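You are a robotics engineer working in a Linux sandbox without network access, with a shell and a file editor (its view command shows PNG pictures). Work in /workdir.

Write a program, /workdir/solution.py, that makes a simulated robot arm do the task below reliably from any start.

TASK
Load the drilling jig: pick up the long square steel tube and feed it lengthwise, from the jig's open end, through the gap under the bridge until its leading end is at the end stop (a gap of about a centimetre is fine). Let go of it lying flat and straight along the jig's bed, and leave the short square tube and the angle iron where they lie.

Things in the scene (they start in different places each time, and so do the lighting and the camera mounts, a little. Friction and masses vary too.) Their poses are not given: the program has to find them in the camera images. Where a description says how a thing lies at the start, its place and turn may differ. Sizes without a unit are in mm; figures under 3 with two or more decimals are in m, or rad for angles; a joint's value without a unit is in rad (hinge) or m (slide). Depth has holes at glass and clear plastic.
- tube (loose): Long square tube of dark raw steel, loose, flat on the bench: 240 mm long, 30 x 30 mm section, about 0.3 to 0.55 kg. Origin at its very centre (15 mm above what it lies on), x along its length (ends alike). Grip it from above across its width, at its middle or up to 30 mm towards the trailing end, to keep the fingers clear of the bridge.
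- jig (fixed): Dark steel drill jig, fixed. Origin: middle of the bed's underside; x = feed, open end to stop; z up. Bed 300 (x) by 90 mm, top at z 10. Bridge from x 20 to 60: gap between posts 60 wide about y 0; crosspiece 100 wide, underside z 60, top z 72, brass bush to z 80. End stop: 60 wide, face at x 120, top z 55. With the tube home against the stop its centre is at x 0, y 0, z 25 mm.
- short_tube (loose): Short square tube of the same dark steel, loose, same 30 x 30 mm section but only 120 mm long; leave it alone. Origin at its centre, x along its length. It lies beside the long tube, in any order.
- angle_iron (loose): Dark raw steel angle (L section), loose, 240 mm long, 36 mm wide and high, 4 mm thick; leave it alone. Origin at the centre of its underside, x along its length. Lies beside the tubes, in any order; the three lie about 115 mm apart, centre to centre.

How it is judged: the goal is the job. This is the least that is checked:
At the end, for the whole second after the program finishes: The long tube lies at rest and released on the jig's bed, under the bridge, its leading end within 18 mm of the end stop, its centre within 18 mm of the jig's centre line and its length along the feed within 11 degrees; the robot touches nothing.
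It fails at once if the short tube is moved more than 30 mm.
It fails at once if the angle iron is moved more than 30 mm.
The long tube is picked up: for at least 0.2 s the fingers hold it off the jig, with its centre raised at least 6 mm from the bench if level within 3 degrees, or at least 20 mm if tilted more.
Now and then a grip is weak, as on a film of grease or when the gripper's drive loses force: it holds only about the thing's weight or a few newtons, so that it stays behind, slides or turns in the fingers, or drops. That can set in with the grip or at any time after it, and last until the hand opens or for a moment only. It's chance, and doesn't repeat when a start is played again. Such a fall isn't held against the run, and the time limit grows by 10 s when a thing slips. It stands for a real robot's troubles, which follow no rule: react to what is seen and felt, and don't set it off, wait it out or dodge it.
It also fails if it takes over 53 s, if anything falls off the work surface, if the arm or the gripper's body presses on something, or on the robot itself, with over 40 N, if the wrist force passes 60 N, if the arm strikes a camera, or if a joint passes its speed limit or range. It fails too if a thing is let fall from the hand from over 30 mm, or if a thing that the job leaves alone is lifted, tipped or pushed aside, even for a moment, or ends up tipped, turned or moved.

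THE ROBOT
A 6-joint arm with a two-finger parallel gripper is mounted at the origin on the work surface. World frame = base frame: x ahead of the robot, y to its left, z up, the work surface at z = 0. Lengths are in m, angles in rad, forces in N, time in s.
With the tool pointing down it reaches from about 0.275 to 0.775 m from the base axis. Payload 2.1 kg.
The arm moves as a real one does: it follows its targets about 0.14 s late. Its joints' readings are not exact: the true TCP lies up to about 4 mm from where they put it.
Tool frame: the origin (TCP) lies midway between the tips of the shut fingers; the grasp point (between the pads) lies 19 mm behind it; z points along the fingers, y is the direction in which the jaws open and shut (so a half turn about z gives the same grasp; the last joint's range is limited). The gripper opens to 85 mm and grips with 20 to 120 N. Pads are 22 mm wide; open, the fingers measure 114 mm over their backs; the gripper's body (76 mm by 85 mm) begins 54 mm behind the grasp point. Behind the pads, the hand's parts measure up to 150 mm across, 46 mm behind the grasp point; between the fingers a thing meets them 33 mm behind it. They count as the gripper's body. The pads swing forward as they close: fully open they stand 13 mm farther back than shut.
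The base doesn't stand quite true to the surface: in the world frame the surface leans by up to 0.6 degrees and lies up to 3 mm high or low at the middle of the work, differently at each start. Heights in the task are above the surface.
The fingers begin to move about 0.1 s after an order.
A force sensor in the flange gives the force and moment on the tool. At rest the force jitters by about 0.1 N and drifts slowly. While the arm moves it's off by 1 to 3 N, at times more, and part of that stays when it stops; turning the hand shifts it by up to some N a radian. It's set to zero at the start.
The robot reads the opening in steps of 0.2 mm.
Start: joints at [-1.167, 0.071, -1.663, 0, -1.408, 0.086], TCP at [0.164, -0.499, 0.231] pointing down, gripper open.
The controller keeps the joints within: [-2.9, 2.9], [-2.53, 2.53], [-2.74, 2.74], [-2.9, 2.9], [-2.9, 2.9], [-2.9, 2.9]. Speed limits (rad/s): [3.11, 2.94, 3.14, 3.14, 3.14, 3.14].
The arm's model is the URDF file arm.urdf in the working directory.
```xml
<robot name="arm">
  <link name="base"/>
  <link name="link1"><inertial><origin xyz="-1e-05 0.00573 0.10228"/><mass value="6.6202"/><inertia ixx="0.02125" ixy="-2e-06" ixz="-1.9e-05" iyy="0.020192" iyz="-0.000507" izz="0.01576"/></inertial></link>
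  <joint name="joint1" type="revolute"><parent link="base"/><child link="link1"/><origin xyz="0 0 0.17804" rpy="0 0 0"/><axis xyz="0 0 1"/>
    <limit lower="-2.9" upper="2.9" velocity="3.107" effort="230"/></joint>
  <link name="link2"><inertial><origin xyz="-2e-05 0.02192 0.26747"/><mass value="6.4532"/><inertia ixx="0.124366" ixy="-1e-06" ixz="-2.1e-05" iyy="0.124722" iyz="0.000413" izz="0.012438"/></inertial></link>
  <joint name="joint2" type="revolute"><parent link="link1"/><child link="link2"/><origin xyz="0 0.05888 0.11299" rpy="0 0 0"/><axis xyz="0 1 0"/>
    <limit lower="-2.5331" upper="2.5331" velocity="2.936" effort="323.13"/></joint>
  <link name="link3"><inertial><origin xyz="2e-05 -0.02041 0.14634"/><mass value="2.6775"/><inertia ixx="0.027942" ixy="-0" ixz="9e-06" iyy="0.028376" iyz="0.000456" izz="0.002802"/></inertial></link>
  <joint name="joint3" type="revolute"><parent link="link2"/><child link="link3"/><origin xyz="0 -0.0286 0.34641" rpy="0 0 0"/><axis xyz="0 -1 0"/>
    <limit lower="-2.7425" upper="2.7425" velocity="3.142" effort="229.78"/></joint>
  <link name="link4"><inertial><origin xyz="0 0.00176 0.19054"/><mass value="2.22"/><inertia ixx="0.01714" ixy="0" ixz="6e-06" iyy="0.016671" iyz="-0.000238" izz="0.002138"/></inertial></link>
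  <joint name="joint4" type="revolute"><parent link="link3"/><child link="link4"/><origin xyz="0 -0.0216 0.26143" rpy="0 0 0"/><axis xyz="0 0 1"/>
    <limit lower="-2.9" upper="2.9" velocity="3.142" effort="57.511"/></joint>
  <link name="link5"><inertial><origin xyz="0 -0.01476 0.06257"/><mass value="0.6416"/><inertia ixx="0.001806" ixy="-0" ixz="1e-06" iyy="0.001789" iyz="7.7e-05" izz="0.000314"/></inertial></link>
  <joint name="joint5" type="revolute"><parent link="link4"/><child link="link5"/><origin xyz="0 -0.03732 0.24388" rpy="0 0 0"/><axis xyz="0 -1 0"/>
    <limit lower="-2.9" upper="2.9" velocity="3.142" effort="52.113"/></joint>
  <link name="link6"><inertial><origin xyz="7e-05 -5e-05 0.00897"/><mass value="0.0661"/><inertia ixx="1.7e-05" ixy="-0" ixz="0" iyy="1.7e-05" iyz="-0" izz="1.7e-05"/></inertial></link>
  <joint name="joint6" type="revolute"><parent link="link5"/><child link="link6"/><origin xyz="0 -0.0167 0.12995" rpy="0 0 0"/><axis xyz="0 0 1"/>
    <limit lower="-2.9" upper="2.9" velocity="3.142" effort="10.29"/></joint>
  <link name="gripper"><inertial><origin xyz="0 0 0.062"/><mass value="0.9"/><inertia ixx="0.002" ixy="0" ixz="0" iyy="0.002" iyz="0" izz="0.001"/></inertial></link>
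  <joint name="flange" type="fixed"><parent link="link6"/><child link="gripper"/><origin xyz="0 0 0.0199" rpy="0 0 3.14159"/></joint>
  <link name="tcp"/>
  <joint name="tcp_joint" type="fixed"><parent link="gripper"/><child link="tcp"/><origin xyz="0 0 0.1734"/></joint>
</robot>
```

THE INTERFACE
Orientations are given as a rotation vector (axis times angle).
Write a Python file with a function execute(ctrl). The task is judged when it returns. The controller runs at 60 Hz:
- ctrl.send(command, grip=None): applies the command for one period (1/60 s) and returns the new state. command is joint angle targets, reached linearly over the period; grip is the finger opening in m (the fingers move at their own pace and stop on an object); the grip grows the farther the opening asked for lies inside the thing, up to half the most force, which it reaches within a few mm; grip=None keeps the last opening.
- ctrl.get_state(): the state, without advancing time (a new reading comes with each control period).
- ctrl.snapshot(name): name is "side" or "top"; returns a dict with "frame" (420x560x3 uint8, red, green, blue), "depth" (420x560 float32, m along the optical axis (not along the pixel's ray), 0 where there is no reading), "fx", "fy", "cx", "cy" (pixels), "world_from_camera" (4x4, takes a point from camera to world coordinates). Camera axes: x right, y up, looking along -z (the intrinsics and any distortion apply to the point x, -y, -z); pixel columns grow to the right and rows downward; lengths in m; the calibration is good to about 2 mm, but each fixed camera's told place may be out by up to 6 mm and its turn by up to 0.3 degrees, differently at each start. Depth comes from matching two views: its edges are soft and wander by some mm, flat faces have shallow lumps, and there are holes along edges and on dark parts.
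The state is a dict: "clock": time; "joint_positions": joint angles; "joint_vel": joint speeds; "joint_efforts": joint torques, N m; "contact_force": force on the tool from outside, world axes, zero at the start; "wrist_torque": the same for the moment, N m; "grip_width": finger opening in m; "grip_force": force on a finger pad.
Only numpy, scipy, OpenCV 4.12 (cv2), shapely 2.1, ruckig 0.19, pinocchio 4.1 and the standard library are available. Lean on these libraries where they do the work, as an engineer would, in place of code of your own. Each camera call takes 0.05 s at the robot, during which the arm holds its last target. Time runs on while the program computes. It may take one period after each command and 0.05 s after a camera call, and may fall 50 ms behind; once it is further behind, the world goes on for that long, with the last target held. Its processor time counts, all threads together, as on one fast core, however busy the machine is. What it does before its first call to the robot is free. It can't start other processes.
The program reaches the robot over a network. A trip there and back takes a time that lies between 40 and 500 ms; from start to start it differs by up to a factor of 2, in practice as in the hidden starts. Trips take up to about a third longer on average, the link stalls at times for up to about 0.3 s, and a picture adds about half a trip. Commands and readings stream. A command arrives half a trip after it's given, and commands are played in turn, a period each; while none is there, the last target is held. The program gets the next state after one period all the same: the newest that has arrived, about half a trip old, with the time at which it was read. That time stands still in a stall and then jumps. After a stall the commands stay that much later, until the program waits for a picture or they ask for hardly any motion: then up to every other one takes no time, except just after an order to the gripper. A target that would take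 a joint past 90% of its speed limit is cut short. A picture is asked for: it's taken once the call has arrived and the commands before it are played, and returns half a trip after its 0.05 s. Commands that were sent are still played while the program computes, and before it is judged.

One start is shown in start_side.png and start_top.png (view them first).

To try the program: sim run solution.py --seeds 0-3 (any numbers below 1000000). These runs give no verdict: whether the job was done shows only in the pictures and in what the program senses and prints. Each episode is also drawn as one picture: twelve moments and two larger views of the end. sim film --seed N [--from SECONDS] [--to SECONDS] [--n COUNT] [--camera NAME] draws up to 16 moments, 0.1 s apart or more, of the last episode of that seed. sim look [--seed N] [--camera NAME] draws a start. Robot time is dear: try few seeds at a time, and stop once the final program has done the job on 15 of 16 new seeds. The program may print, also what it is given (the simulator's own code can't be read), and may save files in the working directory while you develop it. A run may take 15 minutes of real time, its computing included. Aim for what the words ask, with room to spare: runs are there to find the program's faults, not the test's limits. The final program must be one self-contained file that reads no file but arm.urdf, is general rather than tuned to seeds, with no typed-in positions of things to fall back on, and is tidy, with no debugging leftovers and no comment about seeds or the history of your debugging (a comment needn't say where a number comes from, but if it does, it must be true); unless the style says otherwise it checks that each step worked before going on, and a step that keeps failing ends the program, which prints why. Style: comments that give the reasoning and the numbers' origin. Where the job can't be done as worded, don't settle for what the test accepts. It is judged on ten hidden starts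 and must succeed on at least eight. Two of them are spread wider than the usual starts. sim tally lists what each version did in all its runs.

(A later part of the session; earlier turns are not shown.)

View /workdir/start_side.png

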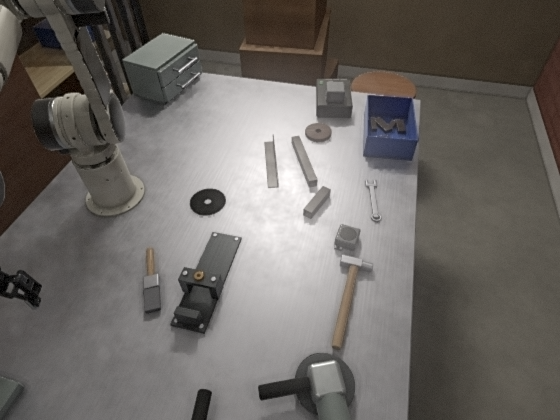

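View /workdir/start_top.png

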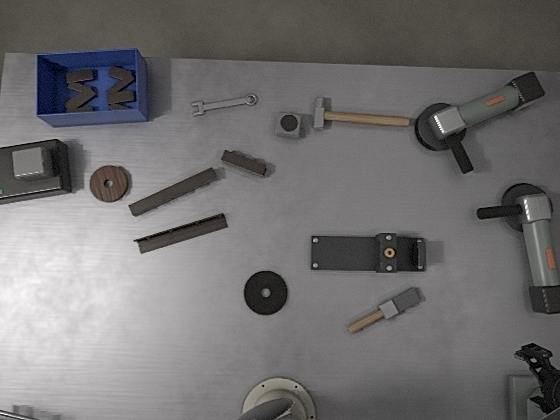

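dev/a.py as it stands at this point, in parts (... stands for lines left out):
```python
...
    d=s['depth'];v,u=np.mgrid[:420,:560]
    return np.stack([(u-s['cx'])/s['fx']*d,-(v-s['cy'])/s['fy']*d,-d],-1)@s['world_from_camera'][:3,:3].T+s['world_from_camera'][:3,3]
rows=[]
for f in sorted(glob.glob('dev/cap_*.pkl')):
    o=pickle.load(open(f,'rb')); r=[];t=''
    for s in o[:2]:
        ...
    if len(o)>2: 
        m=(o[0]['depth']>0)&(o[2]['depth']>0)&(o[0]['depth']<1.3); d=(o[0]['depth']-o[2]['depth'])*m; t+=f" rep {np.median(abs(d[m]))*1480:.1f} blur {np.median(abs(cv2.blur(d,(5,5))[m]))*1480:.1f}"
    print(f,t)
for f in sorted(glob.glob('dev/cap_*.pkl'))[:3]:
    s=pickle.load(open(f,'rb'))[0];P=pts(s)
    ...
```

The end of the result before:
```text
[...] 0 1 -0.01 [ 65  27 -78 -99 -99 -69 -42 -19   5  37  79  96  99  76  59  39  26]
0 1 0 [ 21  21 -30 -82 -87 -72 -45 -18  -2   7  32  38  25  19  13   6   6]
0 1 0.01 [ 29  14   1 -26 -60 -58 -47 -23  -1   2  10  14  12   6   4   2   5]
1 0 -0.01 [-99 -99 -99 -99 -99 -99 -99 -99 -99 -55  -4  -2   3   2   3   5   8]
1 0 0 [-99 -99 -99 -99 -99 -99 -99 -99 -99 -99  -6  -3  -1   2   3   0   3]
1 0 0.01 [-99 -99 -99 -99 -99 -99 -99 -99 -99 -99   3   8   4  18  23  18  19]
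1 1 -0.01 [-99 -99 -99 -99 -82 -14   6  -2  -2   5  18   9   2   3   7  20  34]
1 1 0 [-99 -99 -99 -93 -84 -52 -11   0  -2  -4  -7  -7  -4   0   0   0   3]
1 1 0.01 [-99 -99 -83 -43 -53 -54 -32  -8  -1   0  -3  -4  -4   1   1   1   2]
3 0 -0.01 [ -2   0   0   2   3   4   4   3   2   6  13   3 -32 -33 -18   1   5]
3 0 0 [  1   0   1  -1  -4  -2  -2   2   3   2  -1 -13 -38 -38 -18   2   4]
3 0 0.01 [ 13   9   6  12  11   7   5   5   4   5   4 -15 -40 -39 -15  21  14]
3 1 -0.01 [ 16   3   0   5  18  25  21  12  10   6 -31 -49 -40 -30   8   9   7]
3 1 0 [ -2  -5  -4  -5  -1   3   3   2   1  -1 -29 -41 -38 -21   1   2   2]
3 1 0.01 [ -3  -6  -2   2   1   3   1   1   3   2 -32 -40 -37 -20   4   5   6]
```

```bash
cd /workdir; cat > solution.py <<'E'
"""Load the drilling jig: pick up the long square tube and feed it under the bridge to the stop.

Each attempt looks at the bench with the arm out of the way, grips the tube wherever it lies,
carries it to the jig's open end, feeds it and sets it down. The look that would start the next
attempt is also the check of the last one, so a slip, a drop or a short feed are mended alike.

Either camera may be a centimetre out, which is most of the room at the posts and the stop.
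The held tube is therefore measured against the jig in the same cameras just before the feed.
"""
import itertools

import cv2
import numpy as np
import pinocchio as pin
import ruckig
from scipy import ndimage
from scipy.interpolate import CubicSpline
from scipy.optimize import differential_evolution
from scipy.spatial.transform import Rotation

cv2.setNumThreads(1)  # all threads count towards the program's time

# ---- From the task description (m, s) ----
DT = 1 / 60
REACH = (0.275, 0.775)
TUBE_L, TUBE_W = 0.240, 0.030
BED_L, BED_W, BED_TOP = 0.300, 0.090, 0.010
BRIDGE_X0, BRIDGE_X1, BRIDGE_W, BRIDGE_UNDER, BRIDGE_TOP = 0.020, 0.060, 0.100, 0.060, 0.072
STOP_X, STOP_W, STOP_TOP = 0.120, 0.060, 0.055
PAD_W = 0.022
FINGER_T = (0.114 - 0.085) / 2  # width over the fingers' backs less the opening
LINKS_W = 0.150                 # the hand's width behind the pads

# ---- Choices (m, m/s, N) ----
END_GAP = 0.007      # within the centimetre allowed, yet several measuring errors short of the stop
FEED_LIFT = 0.008    # of the 20 mm spare under the bridge; sagging onto the bed is the milder fault
PIECE_TOP = 0.040    # depth under-reads thin things, so each counts as a bit over the angle's 36 mm
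CARRY_GAP = 0.017    # over the tallest thing on the way; no more, so that a dropped tube falls little
HOVER = 0.15         # puts the fingertips well above the bush (80 mm) for the swings to and from park
SQUEEZE = 0.015      # far enough inside the tube for full force; empty jaws read this opening
RELEASE = 0.056      # 13 mm clear of the tube on each side
FIRM_GRIP = 30.0     # half of the 60 N that a sound grip reads
# Measured: contact builds about 12 N per mm and the arm goes on for about 0.4 s after it is felt.
# At this speed that adds 24 N, which leaves room under the 60 N limit for a stall of the link.
TOUCH_SPEED = 0.005
BUMP = 8.0           # well over the 1 to 3 N that the force reading is off while moving
ATTEMPTS = 4         # about as many as the time limit has room for


class Failure(Exception):
    """Something went wrong that trying again will not mend."""


class Setback(Exception):
    """This attempt went wrong; the next one starts from wherever the tube then lies."""


# ======================================================================
# Geometry. A pose is (x, y, z, yaw, pitch); a frame is a 4x4 matrix.
# ======================================================================
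def frame(pose):
    """The frame of a pose, or the frames of an (n, 5) array of poses."""
    pose = np.asarray(pose, float)
    T = np.zeros(pose.shape[:-1] + (4, 4))
    T[..., :3, :3] = Rotation.from_euler("ZY", pose[..., 3:]).as_matrix()
    T[..., :3, 3] = pose[..., :3]
    T[..., 3, 3] = 1
    return T


def pose_of(T):
    return np.r_[T[:3, 3], np.arctan2(T[1, 0], T[0, 0]), -np.arcsin(T[2, 0])]


def shift(x=0.0, y=0.0, z=0.0, yaw=0.0, pitch=0.0):
    return frame([x, y, z, yaw, pitch])


def apply(T, points):
    return points @ np.swapaxes(T[..., :3, :3], -1, -2) + T[..., None, :3, 3]


def local(pose, points):
    """Points in the frame of a pose."""
    return apply(np.linalg.inv(frame(pose)), points)


def wrap(angle):
    return (angle + np.pi) % (2 * np.pi) - np.pi


def lattice(xs, ys, z):
    return np.array([(x, y, z) for x in xs for y in ys])


def level_at(pose, underside):
    """The tube level at the same place, with its underside at the given height."""
    return np.array([pose[0], pose[1], underside + TUBE_W / 2, pose[3], 0.0])


def end_for_end(pose):
    return np.array([*pose[:3], pose[3] + np.pi, -pose[4]])


def box_distance(points, half_x, half_y):
    """Distance in plan from each point to a rectangle about the origin; negative inside it."""
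    excess = abs(points[..., :2]) - (half_x, half_y)
    return np.linalg.norm(np.maximum(excess, 0), axis=-1) + np.minimum(excess.max(-1), 0)


def plane_frame(plane):
    """Frame lying in the plane z = a (x - mid) + b y + c, with x and y kept at mid-reach."""
    a, b, c = plane
    mid = np.mean(REACH)
    tilt = np.eye(4)
    tilt[:3, :3] = Rotation.from_rotvec([b, -a, 0]).as_matrix()
    return shift(mid, 0, c) @ tilt @ shift(-mid)


# ======================================================================
# Vision
# ======================================================================
class View:
    """One picture, placed in the bench frame (z = 0 on the bench)."""

    def __init__(self, shot, bench_from_told):
        self.shot = shot
        nearest = ndimage.distance_transform_edt(shot["depth"] <= 0, return_distances=False, return_indices=True)
        self.depth = cv2.GaussianBlur(shot["depth"][tuple(nearest)], (0, 0), 0.7)  # holes filled
        # The square root evens out edge strength between dark and bright parts.
        self.colour = cv2.GaussianBlur(np.sqrt(shot["frame"].astype(np.float32)), (0, 0), 0.6)
        self.place(bench_from_told)

    def place(self, bench_from_told):
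        self.bench_from_told = bench_from_told
        self.camera = bench_from_told @ self.shot["world_from_camera"]
        self.inverse = np.linalg.inv(self.camera)

    def cloud(self):
        s = self.shot
        v, u = np.indices(self.depth.shape)
        rays = np.stack([(u - s["cx"]) / s["fx"], (s["cy"] - v) / s["fy"], -np.ones(u.shape)], -1)
        return apply(self.camera, rays * self.depth[..., None])

    def sample(self, image, points):
        """Image values at an (n, m, 3) array of points, and the points' own depths."""
        p, s = apply(self.inverse, points), self.shot
        depth = -p[..., 2]
        u = (s["cx"] + s["fx"] * p[..., 0] / depth).astype(np.float32)
        v = (s["cy"] - s["fy"] * p[..., 1] / depth).astype(np.float32)
        return cv2.remap(image, u, v, cv2.INTER_LINEAR, borderMode=cv2.BORDER_REPLICATE), depth

    def beyond(self, points):
        """How far behind each point the camera sees a surface; negative where the point is hidden."""
        seen, own = self.sample(self.depth, points)
        return seen - own

    def bench_plane(self):
        """Coefficients for plane_frame, fitted within reach while dropping what lies on the bench."""
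        p = self.cloud()[::2, ::2].reshape(-1, 3)
        radius = np.hypot(p[:, 0], p[:, 1])
        p = p[(radius > REACH[0]) & (radius < REACH[1]) & (p[:, 0] > 0.2) & (abs(p[:, 2]) < 0.04)]
        if len(p) < 1000:
            raise Failure("a camera does not show the bench")
        A = np.c_[p[:, 0] - np.mean(REACH), p[:, 1], np.ones(len(p))]
        plane = np.array([0, 0, np.median(p[:, 2])])
        for limit in (0.010, 0.006, 0.004, 0.004):  # closing in on twice the depth noise
            keep = abs(p[:, 2] - A @ plane) < limit
            plane = np.linalg.lstsq(A[keep], p[keep, 2], rcond=None)[0]
        return plane


def maximise(score, pose, span):
    """The best pose within +-span of a pose; the span's x and y lie along and across the thing."""
    span = np.asarray(span, float)
    free = span > 0
    turn = shift(yaw=pose[3])[:2, :2]

    def poses(x):
        step = np.zeros((x.shape[1], 5))
        step[:, free] = x.T
        step[:, :2] = step[:, :2] @ turn.T
        return pose + step

    best = differential_evolution(
        lambda x: -score(frame(poses(x))), np.c_[-span[free], span[free]], x0=np.zeros(free.sum()),
        popsize=14, maxiter=25, tol=1e-4, polish=False, vectorized=True, updating="deferred", seed=0)
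    return poses(best.x[:, None])[0]


class Model:
    """Boxes (x0, x1, width, bottom, top), symmetric about y = 0, to be fitted to pictures."""

    def __init__(self, *boxes):
        self.boxes = boxes
        faces, rims, borders = [], [], []
        for x0, x1, width, bottom, top in boxes:
            # Depth edges are soft, so samples keep 4 mm inside a top face and 8 mm outside it.
            xs = np.linspace(x0 + 0.004, x1 - 0.004, int((x1 - x0) / 0.010) + 1)
            ys = np.linspace(-1, 1, 3 + int(width / 0.04)) * (width / 2 - 0.004)
            faces.append(lattice(xs, ys, top))
            rims.append(lattice(xs, (-width / 2 - 0.008, width / 2 + 0.008), top))
            rims.append(lattice((x0 - 0.008, x1 + 0.008), ys, top))
            borders.append(box_distance(faces[-1] - ((x0 + x1) / 2, 0, 0), (x1 - x0) / 2, width / 2) > -0.005)
        self.face, self.rim = np.vstack(faces), np.vstack(rims)
        # Measured on the tube: depth is right along its middle, but reads about 7 mm too deep
        # and twice as uncertain at the border. A step as low as the bed's has less to lose.
        self.sag = np.where(np.hstack(borders), 0.007, 0.001) * np.where(self.face[:, 2] > BED_TOP, 1, 0.3)
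        self.spread = np.maximum(self.sag, 0.004)

    def depth_score(self, view, T):
        """Rewards top faces that are seen where they should be and end where they should; at most 1.
        Hidden samples count neither way, so the hand or the bridge may cover part of a thing."""
        gap = view.beyond(apply(T, self.face)) - self.sag
        rim = view.beyond(apply(T, self.rim))
        match = np.exp(-0.5 * (gap / self.spread) ** 2) - np.clip((gap - 1.5 * self.spread) / 0.012, 0, 1)
        return (match.sum(-1) - np.exp(-0.5 * (rim / 0.005) ** 2).sum(-1)) / len(self.face)

    def quality(self, view, pose):
        return self.depth_score(view, frame([pose]))[0]

    def edges(self, view, pose):
        """The edges this camera can see, each as samples half a pixel inside and outside it."""
        eye = local(pose, view.camera[None, :3, 3])[0]
        for x0, x1, width, bottom, top in self.boxes:
            corners = np.array([(x0, -width / 2), (x1, -width / 2), (x1, width / 2), (x0, width / 2)])
            for a, b in zip(corners, np.roll(corners, -1, 0)):
                length = np.linalg.norm(b - a)
                out = np.array([b[1] - a[1], a[0] - b[0], 0]) / length
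                line = np.linspace(a, b, max(int(length / 0.008), 8) + 2)[1:-1]
                for z in (top, bottom) if out[:2] @ (eye[:2] - a) > 0 else (top,):
                    points = np.c_[line, np.full(len(line), z)]
                    points = points[view.beyond(apply(frame([pose]), points))[0] > -0.025]
                    if len(points) >= 4:
                        yield points - 0.0015 * out, points + 0.0015 * out

    def fit_depth(self, views, pose, span):
        return maximise(lambda T: sum(self.depth_score(view, T) for view in views), pose, span)

    def fit_edges(self, views, pose, turn=0.03):
        """Sharpens a depth fit in plan on the colour edges, which do not wander as depth edges do."""
        sets = []
        for view in views:
            edges = list(self.edges(view, pose))
            if edges:
                inner, outer = zip(*edges)
                sets.append((view, np.vstack(inner), np.vstack(outer), np.array([len(e) for e in inner])))

        def score(T):
            total = np.zeros(len(T))
            for view, inner, outer, counts in sets:
                step = view.sample(view.colour, apply(T, outer))[0] - view.sample(view.colour, apply(T, inner))[0]
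                # Averaging along an edge before taking the size cancels noise and texture.
                mean = np.add.reduceat(step, np.cumsum(counts) - counts, axis=1) / counts[:, None]
                # Depth keeps a say, so that the fit does not settle on the edge of a shadow.
                total += np.linalg.norm(mean, axis=2) @ np.sqrt(counts) + 20 * self.depth_score(view, T)
            return total

        return maximise(score, pose, (0.008, 0.008, 0, turn, 0))


TUBE = Model((-TUBE_L / 2, TUBE_L / 2, TUBE_W, -TUBE_W / 2, TUBE_W / 2))
JIG = Model((-BED_L / 2, BED_L / 2, BED_W, 0, BED_TOP), (BRIDGE_X0, BRIDGE_X1, BRIDGE_W, BRIDGE_UNDER, BRIDGE_TOP))
STOP = Model((STOP_X, STOP_X + 0.018, STOP_W, BED_TOP, STOP_TOP))  # thickness judged from the pictures

# A plan grid over all the bench within reach, in cells a little larger than a pixel.
CELL = 0.004
GRID = np.stack(np.meshgrid(np.arange(0, 0.95, CELL), np.arange(-0.8, 0.8, CELL), [0.0], indexing="ij"), -1)[:, :, 0]


def cells(points):
    index = np.rint((points[..., :2] - GRID[0, 0, :2]) / CELL).astype(int)
    return tuple(np.moveaxis(np.clip(index, 0, np.array(GRID.shape[:2]) - 1), -1, 0))


def find_jig(top):
    """The bridge is an island of known size and height; bed and stop tell which way it faces."""
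    cloud = top.cloud()
    labels, _ = ndimage.label(abs(cloud[..., 2] - BRIDGE_TOP) < 0.016)
    found = []
    for index in np.flatnonzero(np.bincount(labels.ravel())[1:] > 200) + 1:  # it covers some 500 pixels
        centre, size, angle = cv2.minAreaRect(cloud[labels == index][:, :2].astype(np.float32))
        if abs(max(size) - BRIDGE_W) > 0.035 or min(size) > 0.07 or np.hypot(*centre) > REACH[1] + 0.1:
            continue
        yaw = np.radians(angle) + (np.pi / 2 if size[0] > size[1] else 0)
        for heading in (yaw, yaw + np.pi):
            guess = pose_of(shift(*centre, 0, heading) @ shift(-(BRIDGE_X0 + BRIDGE_X1) / 2))
            found.append(maximise(lambda T: JIG.depth_score(top, T) + 0.2 * STOP.depth_score(top, T),
                                  guess, (0.012, 0.015, 0, 0.2, 0)))
    found = [pose for pose in found if JIG.quality(top, pose) > 0.3]
    if not found:
        return None
    return JIG.fit_edges([top], max(found, key=lambda pose: JIG.quality(top, pose) + 0.2 * STOP.quality(top, pose)))


def find_ridges(top, ignore):
    """Rough poses of ridges as long and as wide as the tube, best first.
    Matching the whole outline also works where the tube touches its neighbours."""
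    height = top.sample(top.cloud()[..., 2].astype(np.float32), GRID + (0, 0, TUBE_W))[0]
    # +1 where something stands tube-high, -1 on bare bench or bed, 0 on what is too tall or is known.
    ridge = np.clip((height - 0.019) / 0.007, -1, 1)
    ridge[(height > 0.1) | (ignore & (ridge > 0))] = 0
    span = np.arange(-36, 37) * CELL
    window = lattice(span, span, 0).reshape(len(span), len(span), 3)
    best, best_yaw = np.full(height.shape, -np.inf), np.zeros(height.shape)
    for yaw in np.radians(np.arange(0, 180, 4)):
        distance = box_distance(apply(shift(yaw=-yaw), window), TUBE_L / 2, TUBE_W / 2)
        inside, around = distance < -0.002, (distance > 0.004) & (distance < 0.016)
        score = cv2.filter2D(ridge, -1, (inside / inside.sum() - around / around.sum()).astype(np.float32))
        best_yaw[score > best] = yaw
        best = np.maximum(best, score)
    best[np.hypot(GRID[..., 0], GRID[..., 1]) > REACH[1] + 0.04] = 0
    peaks = np.argwhere((best == ndimage.maximum_filter(best, 15)) & (best > 0.9))  # a perfect match is 2
    peaks = sorted(map(tuple, peaks), key=lambda p: -best[p])[:3]
    return [np.array([*GRID[p][:2], TUBE_W / 2, best_yaw[p], 0]) for p in peaks]


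class Scene:
    """What is known of the bench: the jig, the tube and everything that is in the way."""

    def __init__(self, ctrl):
        self.ctrl = ctrl
        self.bench_from_told = {"top": np.eye(4), "side": np.eye(4)}
        for _ in range(3):  # depth noise differs between pictures, so another look can help
            if self.survey():
                return
        raise Failure("the jig and the long tube are not both to be seen")

    def view(self, name):
        return View(self.ctrl.snapshot(name), self.bench_from_told[name])

    def survey(self):
        """Finds jig and tube, and brings both cameras into one bench frame."""
        top, side = self.view("top"), self.view("side")
        planes = [top.bench_plane(), side.bench_plane()]
        for view, plane in zip((top, side), planes):
            view.place(np.linalg.inv(plane_frame(plane)))
        self.jig = find_jig(top)
        # At the start the tube lies flat on the bench, which rules out most look-alikes.
        tubes = [TUBE.fit_depth([top], pose, (0.02, 0.01, 0, 0.08, 0))
                 for pose in find_ridges(top, np.zeros(GRID.shape[:2], bool))]
        tubes = [pose for pose in tubes if TUBE.quality(top, pose) > 0.4]
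        if self.jig is None or not tubes:
            return False
        self.tube = TUBE.fit_edges([top], max(tubes, key=lambda pose: TUBE.quality(top, pose)))

        # Move the side camera to agree with the top one: exactly at the jig, in bearing at the tube.
        jig, tube = (model.fit_edges([side], model.fit_depth([side], pose, (0.025, 0.025, 0, 0.02, 0)))
                     for model, pose in ((JIG, self.jig), (TUBE, self.tube)))
        turn = wrap(np.arctan2(*(self.tube - self.jig)[1::-1]) - np.arctan2(*(tube - jig)[1::-1]))
        self.bench_from_told = {
            "top": top.bench_from_told,
            "side": shift(*self.jig[:2], 0, turn) @ shift(*-jig[:2]) @ side.bench_from_told}
        # The cameras err independently, so the arm is sent halfway between them. The bench's height
        # is known beforehand (+-3 mm) twice as well as they tell it, so they get a quarter of the say.
        self.base_from_bench = (plane_frame(np.mean(planes, axis=0) * (1, 1, 0.25))
                                @ shift(*(self.jig + jig)[:2] / 2, 0, -turn / 2) @ shift(*-self.jig[:2]))
        self.map_obstacles(top)
        self.known = ndimage.binary_dilation(self.heights > BED_TOP, iterations=2)
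        return True

    def map_obstacles(self, top):
        """Heights of all but the tube. The jig is entered from its sizes, as depth blurs it."""
        cloud = top.cloud().reshape(-1, 3)
        cloud = cloud[cloud[:, 2] > 0.008]  # five times the smoothed depth noise
        cloud = cloud[(box_distance(local(self.tube, cloud), TUBE_L / 2, TUBE_W / 2) > 0.011)
                      & (box_distance(local(self.jig, cloud), BED_L / 2, BRIDGE_W / 2) > 0.010)]
        heights = np.zeros(GRID.shape[:2])
        np.maximum.at(heights, cells(cloud), np.maximum(cloud[:, 2], PIECE_TOP))
        labels, _ = ndimage.label(heights > 0, np.ones((3, 3)))
        heights[np.bincount(labels.ravel())[labels] < 6] = 0  # specks of noise
        on_jig = local(self.jig, GRID)
        for x0, x1, width, _, top_z in JIG.boxes + STOP.boxes:
            heights[box_distance(on_jig - ((x0 + x1) / 2, 0, 0), (x1 - x0) / 2, width / 2) < 0] = top_z
        self.heights = heights

    def look_again(self):
        """Finds the tube after it has been handled; it may now lie on the jig or lean on something."""
        for _ in range(3):
            top = self.view("top")
            tubes = [TUBE.fit_depth([top], pose + (0, 0, 0.015, 0, 0), (0.025, 0.012, 0.022, 0.08, 0.3))
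                     for pose in find_ridges(top, self.known)]
            tubes = [pose for pose in tubes if TUBE.quality(top, pose) > 0.35]
            if tubes:
                break
        else:
            raise Failure("the tube is nowhere to be seen")
        tube = max(tubes, key=lambda pose: TUBE.quality(top, pose))
        for support in (0, BED_TOP):  # if it is flat on bench or bed, that is more exact than depth
            if abs(tube[2] - TUBE_W / 2 - support) < 0.004 and abs(tube[4]) < 0.03:
                tube = level_at(tube, support)
        self.tube = TUBE.fit_edges([top, self.view("side")], tube)
        self.map_obstacles(top)

    def look_at_held(self, expected, tolerance):
        """The pose of the tube in the hand, or None if its leading end is not at the height expected.
        The grip is so near the tube's middle that the wrist hardly feels it turn; only a look tells."""
        views = [self.view("top"), self.view("side")]
        pose = TUBE.fit_edges(views, TUBE.fit_depth(views, expected, (0.02, 0.018, 0, 0, 0)), turn=0)
        nose = lattice(np.linspace(0.060, 0.105, 10), (-0.006, 0, 0.006), TUBE_W / 2)
        # The slanting side view reads up to 15 mm too deep; it serves when the arm hides the top one.
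        for view, limit in zip(views, (tolerance, tolerance + 0.015)):
            gaps = view.beyond(apply(frame([pose]), nose)).reshape(-1, 3).min(1)
            gaps = gaps[gaps > -0.030]
            if len(gaps) >= 4:
                return pose if abs(np.median(gaps)) < limit else None
        return pose

    def on_jig(self, nose_x, lift, pitch=0.0):
        """The tube on the jig's centre line, its leading end at nose_x and `lift` above the bed."""
        return pose_of(frame(self.jig) @ shift(nose_x, 0, BED_TOP + lift, 0, pitch) @ shift(-TUBE_L / 2, 0, TUBE_W / 2))

    def tube_in_jig(self):
        """The tube's pose with its leading end towards the stop, that pose in the jig's frame,
        and the leading end's place in the jig's frame."""
        tube = self.tube if np.cos(self.tube[3] - self.jig[3]) > 0 else end_for_end(self.tube)
        relative = np.linalg.inv(frame(self.jig)) @ frame(tube)
        return tube, pose_of(relative), (relative @ shift(TUBE_L / 2))[:3, 3]

    def under(self, poses, margin):
        """The tallest thing under the tube, or within `margin` of it, at each pose."""
        half_l, half_w = TUBE_L / 2 + margin, TUBE_W / 2 + margin
        outline = lattice(np.arange(-half_l, half_l, CELL), np.arange(-half_w, half_w, CELL), 0)
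        return self.heights[cells(apply(frame(poses), outline))].max(-1)


# ======================================================================
# Arm
# ======================================================================
# The TCP's two turns with the fingers down and the jaws across the tube.
JAW_TURNS = (np.diag([1.0, -1, -1, 1]), np.diag([-1.0, 1, -1, 1]))


def resample(poses):
    """Evenly spaced poses along a path, and its length.
    Turning counts as travel at a 0.18 m radius, so that it sets the pace where it dominates."""
    poses = np.array(poses)
    poses[:, 3] = np.unwrap(poses[:, 3])
    steps = np.linalg.norm(np.diff(poses, axis=0) * (1, 1, 1, 0.18, 0.18), axis=1)
    travel = np.r_[0, np.cumsum(steps + 1e-6)]
    even = np.linspace(0, travel[-1], 25)
    return np.column_stack([np.interp(even, travel, column) for column in poses.T]), travel[-1]


class Arm:
    """Streams smooth motions. Poses are those of the tube, held or about to be, in the bench frame;
    `tool` is the TCP's frame relative to the tube."""

    def __init__(self, ctrl, model):
        self.ctrl, self.model, self.data = ctrl, model, model.createData()
        self.tcp = model.getFrameId("tcp")
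        self.state = ctrl.get_state()
        self.q = np.array(self.state["joint_positions"])
        self.q_park = self.q.copy()  # the start posture hides none of the work from either camera
        self.base_from_bench = self.tool = self.pose = None

    def solve(self, pose, tool, q):
        """Joint angles for a pose by Newton steps from q, or None if it is out of reach."""
        goal = pin.SE3(self.base_from_bench @ frame(pose) @ tool)
        for _ in range(40):
            pin.framesForwardKinematics(self.model, self.data, q)
            error = pin.log6(self.data.oMf[self.tcp].actInv(goal)).vector
            if np.linalg.norm(error) < 1e-5:
                return q
            J = pin.computeFrameJacobian(self.model, self.data, q, self.tcp)
            step = J.T @ np.linalg.solve(J @ J.T + 1e-5 * np.eye(6), error)
            q = q + step / max(1.0, abs(step).max() / 0.4)
        return None

    def facing(self, pose, tool):
        """The park posture swung round and with the jaws turned to suit a pose: a start for `solve`."""
        q = self.q_park.copy()
        q[0] = np.arctan2(pose[1], pose[0])
        pin.framesForwardKinematics(self.model, self.data, q)
        turn = self.data.oMf[self.tcp].rotation.T @ (frame(pose) @ tool)[:3, :3]
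        q[5] = wrap(q[5] + np.arctan2(turn[1, 0], turn[0, 0]))
        return q

    def joint_path(self, poses, tool, q, spare):
        """Joint angles along poses, or None if they come within `spare` of a joint's limit."""
        path = []
        for pose in poses:
            q = self.solve(pose, tool, q)
            if q is None or np.any(abs(q) > self.model.upperPositionLimit - spare):
                return None
            path.append(q)
        return np.array(path)

    def step(self, opening=None):
        self.state = self.ctrl.send(self.q, opening)

    def wait(self, done, timeout):
        for _ in range(int(timeout / DT)):
            self.step()
            if done():
                return True
        return False

    def settle(self):
        """Commands and readings are both late; only the readings tell that the arm has arrived."""
        self.wait(lambda: abs(self.state["joint_positions"] - self.q).max() < 0.002
                  and abs(self.state["joint_vel"]).max() < 0.015, 1.5)

    def run(self, start, goal, speed, accel, joints_at, stop=None):
        """Plays a jerk-limited move. Brakes and returns False as soon as stop() is true."""
        n = len(start)
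        otg, now, out = ruckig.Ruckig(n, DT), ruckig.InputParameter(n), ruckig.OutputParameter(n)
        now.current_position, now.target_position = list(start), list(goal)
        now.max_velocity, now.max_acceleration, now.max_jerk = [speed] * n, [accel] * n, [8 * accel] * n
        now.synchronization = ruckig.Synchronization.Phase
        stopped, result = False, ruckig.Result.Working
        while result == ruckig.Result.Working:
            result = otg.update(now, out)
            out.pass_to_input(now)
            self.q = joints_at(np.array(out.new_position))
            self.step()
            if stop and not stopped and stop():
                stopped, result = True, ruckig.Result.Working
                now.control_interface = ruckig.ControlInterface.Velocity
                now.max_acceleration, now.max_jerk = [3 * accel] * n, [60 * accel] * n
        return not stopped

    def swing(self, q):
        """Joint move through free space, at about 60 % of the joints' speed limits."""
        self.run(self.q, q, 1.8, 4.0, lambda joints: joints)

    def follow(self, poses, speed, stop=None):
        """Moves on through the poses at up to `speed`; False if stop() cut the move short."""
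        poses, length = resample([self.pose, *poses])
        joints = self.joint_path(poses, self.tool, self.q, 0.02)
        if joints is None:
            raise Failure("a move leaves the arm's reach")
        travel = np.linspace(0, length, len(poses))
        pose_at, joints_at = CubicSpline(travel, poses), CubicSpline(travel, joints)

        def advance(distance):
            self.pose = pose_at(distance[0])
            return joints_at(distance[0])

        # 0.7 m/s^2 adds next to nothing to the load on the grip.
        return self.run([0.0], [length], speed, 0.7, advance, stop)

    def adopt(self, pose):
        """Takes a measured pose as that of the held tube, without moving."""
        self.tool = np.linalg.inv(frame(pose)) @ frame(self.pose) @ self.tool
        self.pose = pose

    def open_jaws(self, opening):
        self.step(opening)
        if not self.wait(lambda: self.state["grip_width"] > opening - 0.004, 2.0):
            raise Failure("the gripper does not open")

    def has_tube(self):
        return self.state["grip_width"] > TUBE_W - 0.005

    def holds_firmly(self):
        return abs(self.state["grip_width"] - TUBE_W) < 0.005 and self.state["grip_force"] > FIRM_GRIP

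    def force(self):
        return np.array(self.state["contact_force"])

    def pushed_up(self, limit):
        """A test for the upward force having grown by `limit` from now."""
        before = self.force()[2]
        return lambda: self.force()[2] - before > limit

    def trouble(self):
        """A test for a lost grip or a bump while the tube is moved. The force reading shifts as the
        hand turns, so it is compared with its own average over about the last third of a second."""
        average = self.force()

        def test():
            average[:] += (self.force() - average) * DT / 0.3
            return not self.holds_firmly() or np.linalg.norm(self.force() - average) > BUMP

        return test


# ======================================================================
# Planning
# ======================================================================
class Grip:
    """Where and how wide to take the tube, lying at `tube` with its leading end along +x."""

    def __init__(self, scene, tube):
        self.tube = tube
        near = (scene.heights > 0) & (np.linalg.norm(GRID[..., :2] - tube[:2], axis=-1) < 0.16)
        things = local(tube, np.c_[GRID[near][:, :2], scene.heights[near]])
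        options = []
        # Tips 11 mm above the tube's underside clear the bench despite the height errors and still
        # cover 19 mm of the tube; 17 mm is for a tube that has fallen beside the bed.
        for back, opening, tips in itertools.product(
                (0.010, 0.016, 0.022, 0.028), (0.066, 0.058, 0.052, 0.046), (0.011, 0.017)):
            tcp = np.array([-back, 0, tips - TUBE_W / 2])
            p = things - tcp
            # The links are taken as twice as thick as the pads, from the pads' upper end on.
            room = min((opening - TUBE_W) / 2,
                       box_distance(p[p[:, 2] > -0.005], PAD_W / 2, opening / 2 + FINGER_T).min(initial=1),
                       box_distance(p[p[:, 2] > 0.038], PAD_W, LINKS_W / 2).min(initial=1))
            # The hand is placed to about 3 mm, so room beyond 16 mm gains nothing. 16 mm back from the
            # middle keeps the links 2 cm from the bridge and loads the pads with little moment.
            cost = (max(0.016 - room, 0) / 0.003) ** 2 + abs(back - 0.016) / 0.02 + (tips - 0.011) / 0.002
            options.append((cost, -opening, room, tuple(tcp)))
        self.cost, minus_opening, self.room, self.tcp = min(options)
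        self.opening = -minus_opening
        self.hover = pose_of(frame(tube) @ shift(z=HOVER))


def choose_entry(scene):
    """Where the leading end starts the feed, and the tube's pitch there. The tail sticks out behind
    the bed; if things lie there the feed starts nearer the bridge, or with the tail held over them."""
    for nose_x in (-0.040, -0.020, 0.0):
        if scene.under([scene.on_jig(nose_x, FEED_LIFT)], 0.012)[0] <= BED_TOP:
            return nose_x, 0.0
    return 0.0, 0.15  # lifts the tail by 36 mm and still passes 6 mm under the crosspiece


def carry_paths(scene, start, goal):
    """Level paths from start to goal, bowed sideways and turning early or late, with their costs.
    Travel over the other pieces is dear, as a tube that slips there would strike them."""
    s = np.linspace(0, 1, 25)
    chord = goal[:2] - start[:2]
    for bow, (begin, end) in itertools.product((0, 0.12, -0.12, 0.25, -0.25), ((0, 1), (0.35, 1), (0, 0.65))):
        xy = start[:2] + np.outer(s, chord) + np.outer(4 * bow * s * (1 - s), (-chord[1], chord[0]))
        if np.linalg.norm(xy, axis=1).min() < min(REACH[0] + 0.03, np.linalg.norm(start[:2]) - 0.001):
            continue
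        u = np.clip((s - begin) / (end - begin), 0, 1)
        yaw = start[3] + wrap(goal[3] - start[3]) * u * u * (3 - 2 * u)
        path, length = resample(np.c_[xy, 0 * s, yaw, 0 * s])
        underside = max(scene.under(path, 0.010).max(), PIECE_TOP) + CARRY_GAP
        path[:, 2] = underside + TUBE_W / 2
        over_things = length * np.mean(scene.under(path, 0.015) > BED_TOP)
        yield length / 0.25 + over_things / 0.04 + underside / 0.02, path


class Plan:
    """The grip, the carry (None if the tube is already under the bridge) and the feed's start."""

    def __init__(self, scene, arm):
        tube, relative, nose = scene.tube_in_jig()
        if nose[0] > BRIDGE_X0 - 0.010 and relative[0] < BRIDGE_X0 and abs(nose[1]) < 0.022 \
                and abs(relative[3]) < 0.35 and nose[2] < BRIDGE_UNDER:
            self.entry = (min(nose[0], STOP_X - END_GAP), 0.0)
            options = [(0, Grip(scene, tube), None)]
        else:
            self.entry = choose_entry(scene)
            goal = scene.on_jig(self.entry[0], FEED_LIFT, self.entry[1])
            grips = [Grip(scene, tube), Grip(scene, end_for_end(tube))]  # either end may lead
            options = [(grip.cost + cost, grip, path)
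                       for grip in grips for cost, path in carry_paths(scene, grip.tube, goal)]
        options = [option for option in options if option[1].room > 0.002]
        if not options:
            raise Failure("there is no room for the fingers beside the tube")
        for _, self.grip, self.carry in sorted(options, key=lambda option: option[0]):
            home = scene.on_jig(STOP_X, 0)
            route = [self.grip.hover, self.grip.tube, *([] if self.carry is None else self.carry),
                     home, level_at(home, HOVER)]
            found = []
            for turn in JAW_TURNS:
                tool = shift(*self.grip.tcp) @ turn
                joints = arm.joint_path(route, tool, arm.facing(route[0], tool), 0.08)
                if joints is not None:
                    found.append((abs(joints[[0, -1], 5]).sum(), tool, joints[0]))
            if found:
                _, self.tool, self.q_hover = min(found, key=lambda f: f[0])  # the least wrist turning
                return
        raise Failure("the arm cannot take the tube from where it lies to the jig")


# ======================================================================
# The job
# ======================================================================
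def take(arm, plan):
    """Lowers the open hand over the tube and grips it."""
    grip = plan.grip
    arm.step(grip.opening)
    arm.swing(plan.q_hover)
    arm.tool, arm.pose = plan.tool, grip.hover
    # With little room a fingertip could land on something, so the last part is then felt out.
    if grip.room < 0.010:
        arm.follow([pose_of(frame(grip.tube) @ shift(z=PIECE_TOP - 0.010))], 0.2)
        arm.settle()
    blocked = arm.pushed_up(BUMP)
    arm.follow([grip.tube], 0.008 if grip.room < 0.010 else 0.15, blocked)
    arm.settle()
    if blocked():
        raise Setback("the fingers met something on the way down")
    for _ in range(3):
        arm.step(SQUEEZE)
        if arm.wait(lambda: arm.holds_firmly() or not arm.has_tube(), 1.5):
            break
        arm.open_jaws(grip.opening)
    if not arm.holds_firmly():
        arm.open_jaws(grip.opening)
        raise Setback("the fingers got no firm hold of the tube")
    arm.wait(lambda: False, 0.1)  # lets the jolt of closing die away


def set_down(arm, pose, force):
    """Lowers the tube until it is borne with `force`, at most to 5 mm below `pose`, and lets go."""
    arm.follow([pose - (0, 0, 0.005, 0, 0)], TOUCH_SPEED, arm.pushed_up(force))
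    arm.settle()
    arm.open_jaws(RELEASE)


def abandon(arm, scene, reason, stations=()):
    """Ends the attempt after a slip or a bump. A tube that is still in the fingers is laid down,
    at the nearest of the stations if there is something beneath it here."""
    arm.settle()
    if arm.has_tube() and scene.under([arm.pose], 0.005)[0] > BED_TOP:
        free = [pose for pose in stations if scene.under([pose], 0.005)[0] <= BED_TOP]
        if free:
            spot = min(free, key=lambda pose: resample([arm.pose, pose])[1])
            for pose in (arm.pose, spot):  # higher than before, as one end may be hanging down
                arm.follow([pose + (0, 0, 0.04, 0, 0)], 0.08, lambda: not arm.has_tube())
    if arm.has_tube():
        support = min(scene.under([arm.pose], 0)[0], BED_TOP)
        # It cannot have slid more than 19 mm down the pads, so that far above is safe to go to quickly.
        if arm.pose[2] - TUBE_W / 2 > support + 0.019:
            arm.follow([level_at(arm.pose, support + 0.019)], 0.05)
            arm.settle()
        # A tube that has turned in the fingers takes some force to turn back level.
        set_down(arm, level_at(arm.pose, support + 0.005), BUMP)
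    raise Setback(reason)


def move_held(arm, scene, poses, speed, doing, stations=()):
    if not arm.follow(poses, speed, arm.trouble()):
        what = "met something" if arm.holds_firmly() else "slipped"
        abandon(arm, scene, f"the tube {what} while {doing}", stations)


def check_held(arm, scene, tolerance, when, stations=()):
    """Stops to see that the tube still lies in the fingers as it was gripped; returns its pose."""
    arm.settle()
    pose = scene.look_at_held(arm.pose, tolerance) if arm.holds_firmly() else None
    if pose is None:
        abandon(arm, scene, f"the tube was out of place in the fingers {when}", stations)
    return pose


def carry(arm, scene, path):
    """Lifts the tube and brings it over the open end of the bed."""
    move_held(arm, scene, path[:1], 0.15, "being lifted", path)
    check_held(arm, scene, 0.012, "after the lift", path)
    # A leading end that has swung down would ram the bed's edge, so look again just short of it.
    noses = local(scene.jig, (frame(path) @ shift(TUBE_L / 2))[:, :3, 3])
    gate = np.argmax(box_distance(noses, BED_L / 2, BED_W / 2) < 0.035)
    if gate > 3:
        move_held(arm, scene, path[1:gate], 0.3, "being carried", path)
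        check_held(arm, scene, 0.012, "on reaching the jig", path)
    move_held(arm, scene, path[gate if gate > 3 else 1:], 0.25, "being carried", path)


def feed(arm, scene, entry):
    """Lines the tube up by sight, feeds it clear of the bed, and sets it down short of the stop."""
    nose_x, pitch = entry
    if arm.pose[2] > BRIDGE_UNDER:
        move_held(arm, scene, [scene.on_jig(nose_x, FEED_LIFT, pitch)], 0.08, "being lowered to the bed")
    else:  # it lies under the bridge already
        move_held(arm, scene, [level_at(arm.pose, BED_TOP + FEED_LIFT)], 0.03, "being raised off the bed")
    arm.adopt(check_held(arm, scene, 0.007, "before the feed"))
    move_held(arm, scene, [scene.on_jig(nose_x, FEED_LIFT, pitch)], 0.05, "being lined up")

    end = STOP_X - END_GAP
    creep = end - 0.008  # from here on it goes slowly enough to stop in time should it meet the stop
    if nose_x < creep:
        # A raised tail comes down once the leading end is through the bridge.
        stations = [scene.on_jig(x, FEED_LIFT, np.interp(x, (BRIDGE_X1, creep), (pitch, 0)))
                    for x in np.linspace(nose_x, creep, 12)[1:]]
        move_held(arm, scene, stations, 0.1, "being fed")
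    move_held(arm, scene, [scene.on_jig(end, FEED_LIFT)], 0.008, "being fed")
    arm.settle()
    set_down(arm, scene.on_jig(end, 0), 2.5)  # the lightest tube weighs 3 N


def withdraw(arm):
    """Takes the hand straight up from the tube and out of the cameras' way."""
    if arm.pose[2] < HOVER:
        arm.follow([np.r_[arm.pose[:2], HOVER + TUBE_W / 2, arm.pose[3:]]], 0.3)
    arm.swing(arm.q_park)


def loaded(scene):
    """Whether the tube lies home, by limits well inside those the job allows (18 mm, 11 degrees)."""
    _, relative, nose = scene.tube_in_jig()
    gap, underside = STOP_X - nose[0], relative[2] - TUBE_W / 2
    print(f"tube: {gap * 1e3:.1f} mm from the stop, {relative[1] * 1e3:.1f} mm off the centre line, "
          f"{np.degrees(relative[3]):.1f} degrees askew, underside at {underside * 1e3:.1f} mm")
    return (-0.006 < gap < 0.013 and abs(relative[1]) < 0.010 and abs(relative[3]) < np.radians(4)
            and abs(underside - BED_TOP) < 0.007)


def load_jig(ctrl):
    arm = Arm(ctrl, pin.buildModelFromUrdf("arm.urdf"))
    scene = Scene(ctrl)
    arm.base_from_bench = scene.base_from_bench
    for attempt in range(1, ATTEMPTS + 1):
        plan = Plan(scene, arm)
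        try:
            take(arm, plan)
            if plan.carry is not None:
                carry(arm, scene, plan.carry)
            feed(arm, scene, plan.entry)
        except Setback as setback:
            print(f"attempt {attempt}: {setback}")
        withdraw(arm)
        scene.look_again()
        if loaded(scene):
            return
    raise Failure(f"the tube is not home after {ATTEMPTS} attempts")


def execute(ctrl):
    try:
        load_jig(ctrl)
        print("done: the tube lies on the bed, under the bridge, at the stop")
    except Failure as failure:
        print(f"giving up: {failure}")
E
cat > dev/off.py <<'E'
import sys,pickle,glob,time; sys.path.insert(0,'.')
from solution import *
class C:
    def __init__(s,o): s.o=o
    def snapshot(s,n): return s.o[n=='side']
    def get_state(s): return {'joint_positions':np.array([-1.167,.071,-1.663,0,-1.408,.086])}
ims=[]
files=sys.argv[1:] or sorted(glob.glob('dev/cap_*.pkl'))
for f in files:
    o=pickle.load(open(f,'rb'))
    if 'log' in f:o=[s[2] for s in o[1][:2]]
    c=C(o);t=time.process_time();arm=Arm(c,pin.buildModelFromUrdf('arm.urdf'));s=Scene(c);arm.base_from_bench=s.base_from_bench;t1=time.process_time()
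    p=Plan(s,arm);t2=time.process_time();top=s.view('top');g=p.grip
    q=sorted([round(TUBE.quality(top,TUBE.fit_depth([top],r,(.02,.01,0,.08,0))),2) for r in find_ridges(top,np.zeros(GRID.shape[:2],bool))])
    print(f[8:-4],'q',q,round(JIG.quality(top,s.jig),2),round(JIG.quality(top,pose_of(frame(s.jig)@shift(.08,0,0,np.pi))),2),'room %.1f open %.0f'%(g.room*1e3,g.opening*1e3),np.round(g.tcp,3),p.entry,'z %.3f'%p.carry[0,2],'over',np.sum(s.under(p.carry,.005)>BED_TOP),'t %.2f %.2f'%(t1-t,t2-t1))
    im=top.sample(top.shot['frame'][...,::-1].copy(),GRID+(0,0,.03))[0];im[s.heights>.011,0]=255;im[(s.heights>0)&(s.heights<.011),1]=130
    im=cv2.resize(im,None,fx=3,fy=3,interpolation=cv2.INTER_NEAREST)
    def rect(T,a,b,col): cv2.polylines(im,[(((apply(T,np.array([[a,b,0],[-a,b,0],[-a,-b,0],[a,-b,0]]))[:,:2]-GRID[0,0,:2])/CELL+.5)*3)[:,::-1].astype('i4')],True,col)
    for k in p.carry[::3]: rect(frame(k),.12,.015,(0,255,255))
    rect(frame(g.tube)@shift(*g.tcp),.011,g.opening/2+FINGER_T,(0,0,255))
    ims.append(im[130:650,330:970][::-1,::-1])
while len(ims)%4: ims.append(ims[0]*0)
cv2.imwrite('dev/d.png',np.vstack([np.hstack(ims[i:i+4]) for i in range(0,len(ims),4)]))
E
OMP_NUM_THREADS=1 python3 dev/off.py | sed 's/np.float..//g'
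```

View /workdir/dev/d.png

```text
0_350150 q [(0.3), (0.44), (0.9)] 0.45 0.24 room 13.9 open 58 [-0.028  0.    -0.004] (-0.04, 0.0) z 0.072 over 7 t 0.67 0.09
1_346873 q [(0.3), (0.49), (0.82)] 0.52 0.21 room 18.0 open 66 [-0.016  0.    -0.004] (-0.04, 0.0) z 0.072 over 0 t 0.63 0.08
2_347414 q [(0.29), (0.62), (0.89)] 0.48 0.23 room 18.0 open 66 [-0.016  0.    -0.004] (-0.04, 0.0) z 0.072 over 5 t 0.64 0.08
3_355255 q [(0.3), (0.54), (0.89)] 0.46 0.22 room 18.0 open 66 [-0.016  0.    -0.004] (-0.04, 0.0) z 0.072 over 1 t 0.66 0.09
x_328840 q [(0.47), (0.63), (0.87)] 0.52 0.23 room 14.0 open 58 [-0.028  0.    -0.004] (-0.04, 0.0) z 0.072 over 0 t 0.64 0.09
x_339850 q [(0.25), (0.3), (0.89)] 0.47 0.27 room 18.0 open 66 [-0.016  0.    -0.004] (-0.04, 0.0) z 0.072 over 0 t 0.64 0.08
x_342829 q [(0.26), (0.31), (0.85)] 0.52 0.28 room 18.0 open 66 [-0.016  0.    -0.004] (-0.04, 0.0) z 0.072 over 0 t 0.67 0.08
x_345633 q [(0.2), (0.28), (0.82)] 0.48 0.26 room 18.0 open 66 [-0.016  0.    -0.004] (-0.04, 0.0) z 0.072 over 0 t 0.63 0.08
x_347718 q [(0.27), (0.34), (0.89)] 0.45 0.26 room 18.0 open 66 [-0.016  0.    -0.004] (-0.04, 0.0) z 0.072 over 0 t 0.62 0.09
x_349356 q [(0.53), (0.62), (0.9)] 0.44 0.24 room 17.1 open 66 [-0.028  0.    -0.004] (0.0, 0.0) z 0.072 over 0 t 0.66 0.09
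x_355950 q [(0.24), (0.29), (0.9)] 0.48 0.26 room 18.0 open 66 [-0.016  0.    -0.004] (-0.04, 0.0) z 0.072 over 0 t 0.74 0.08
x_363221 q [(0.5), (0.52), (0.93)] 0.53 0.31 room 18.0 open 66 [-0.016  0.    -0.004] (-0.04, 0.0) z 0.072 over 0 t 0.64 0.08
x_373629 q [(0.32), (0.51), (0.88)] 0.48 0.23 room 18.0 open 66 [-0.016  0.    -0.004] (-0.04, 0.0) z 0.072 over 0 t 0.64 0.09
x_378796 q [(0.33), (0.5), (0.89)] 0.53 0.3 room 18.0 open 66 [-0.016  0.    -0.004] (-0.04, 0.0) z 0.072 over 0 t 0.64 0.08
x_382528 q [(0.2), (0.33), (0.85)] 0.47 0.26 room 16.7 open 66 [-0.016  0.    -0.004] (-0.04, 0.0) z 0.072 over 8 t 0.64 0.09
x_383119 q [(0.22), (0.63), (0.89)] 0.49 0.24 room 18.0 open 66 [-0.016  0.    -0.004] (-0.04, 0.0) z 0.072 over 0 t 0.65 0.09
```

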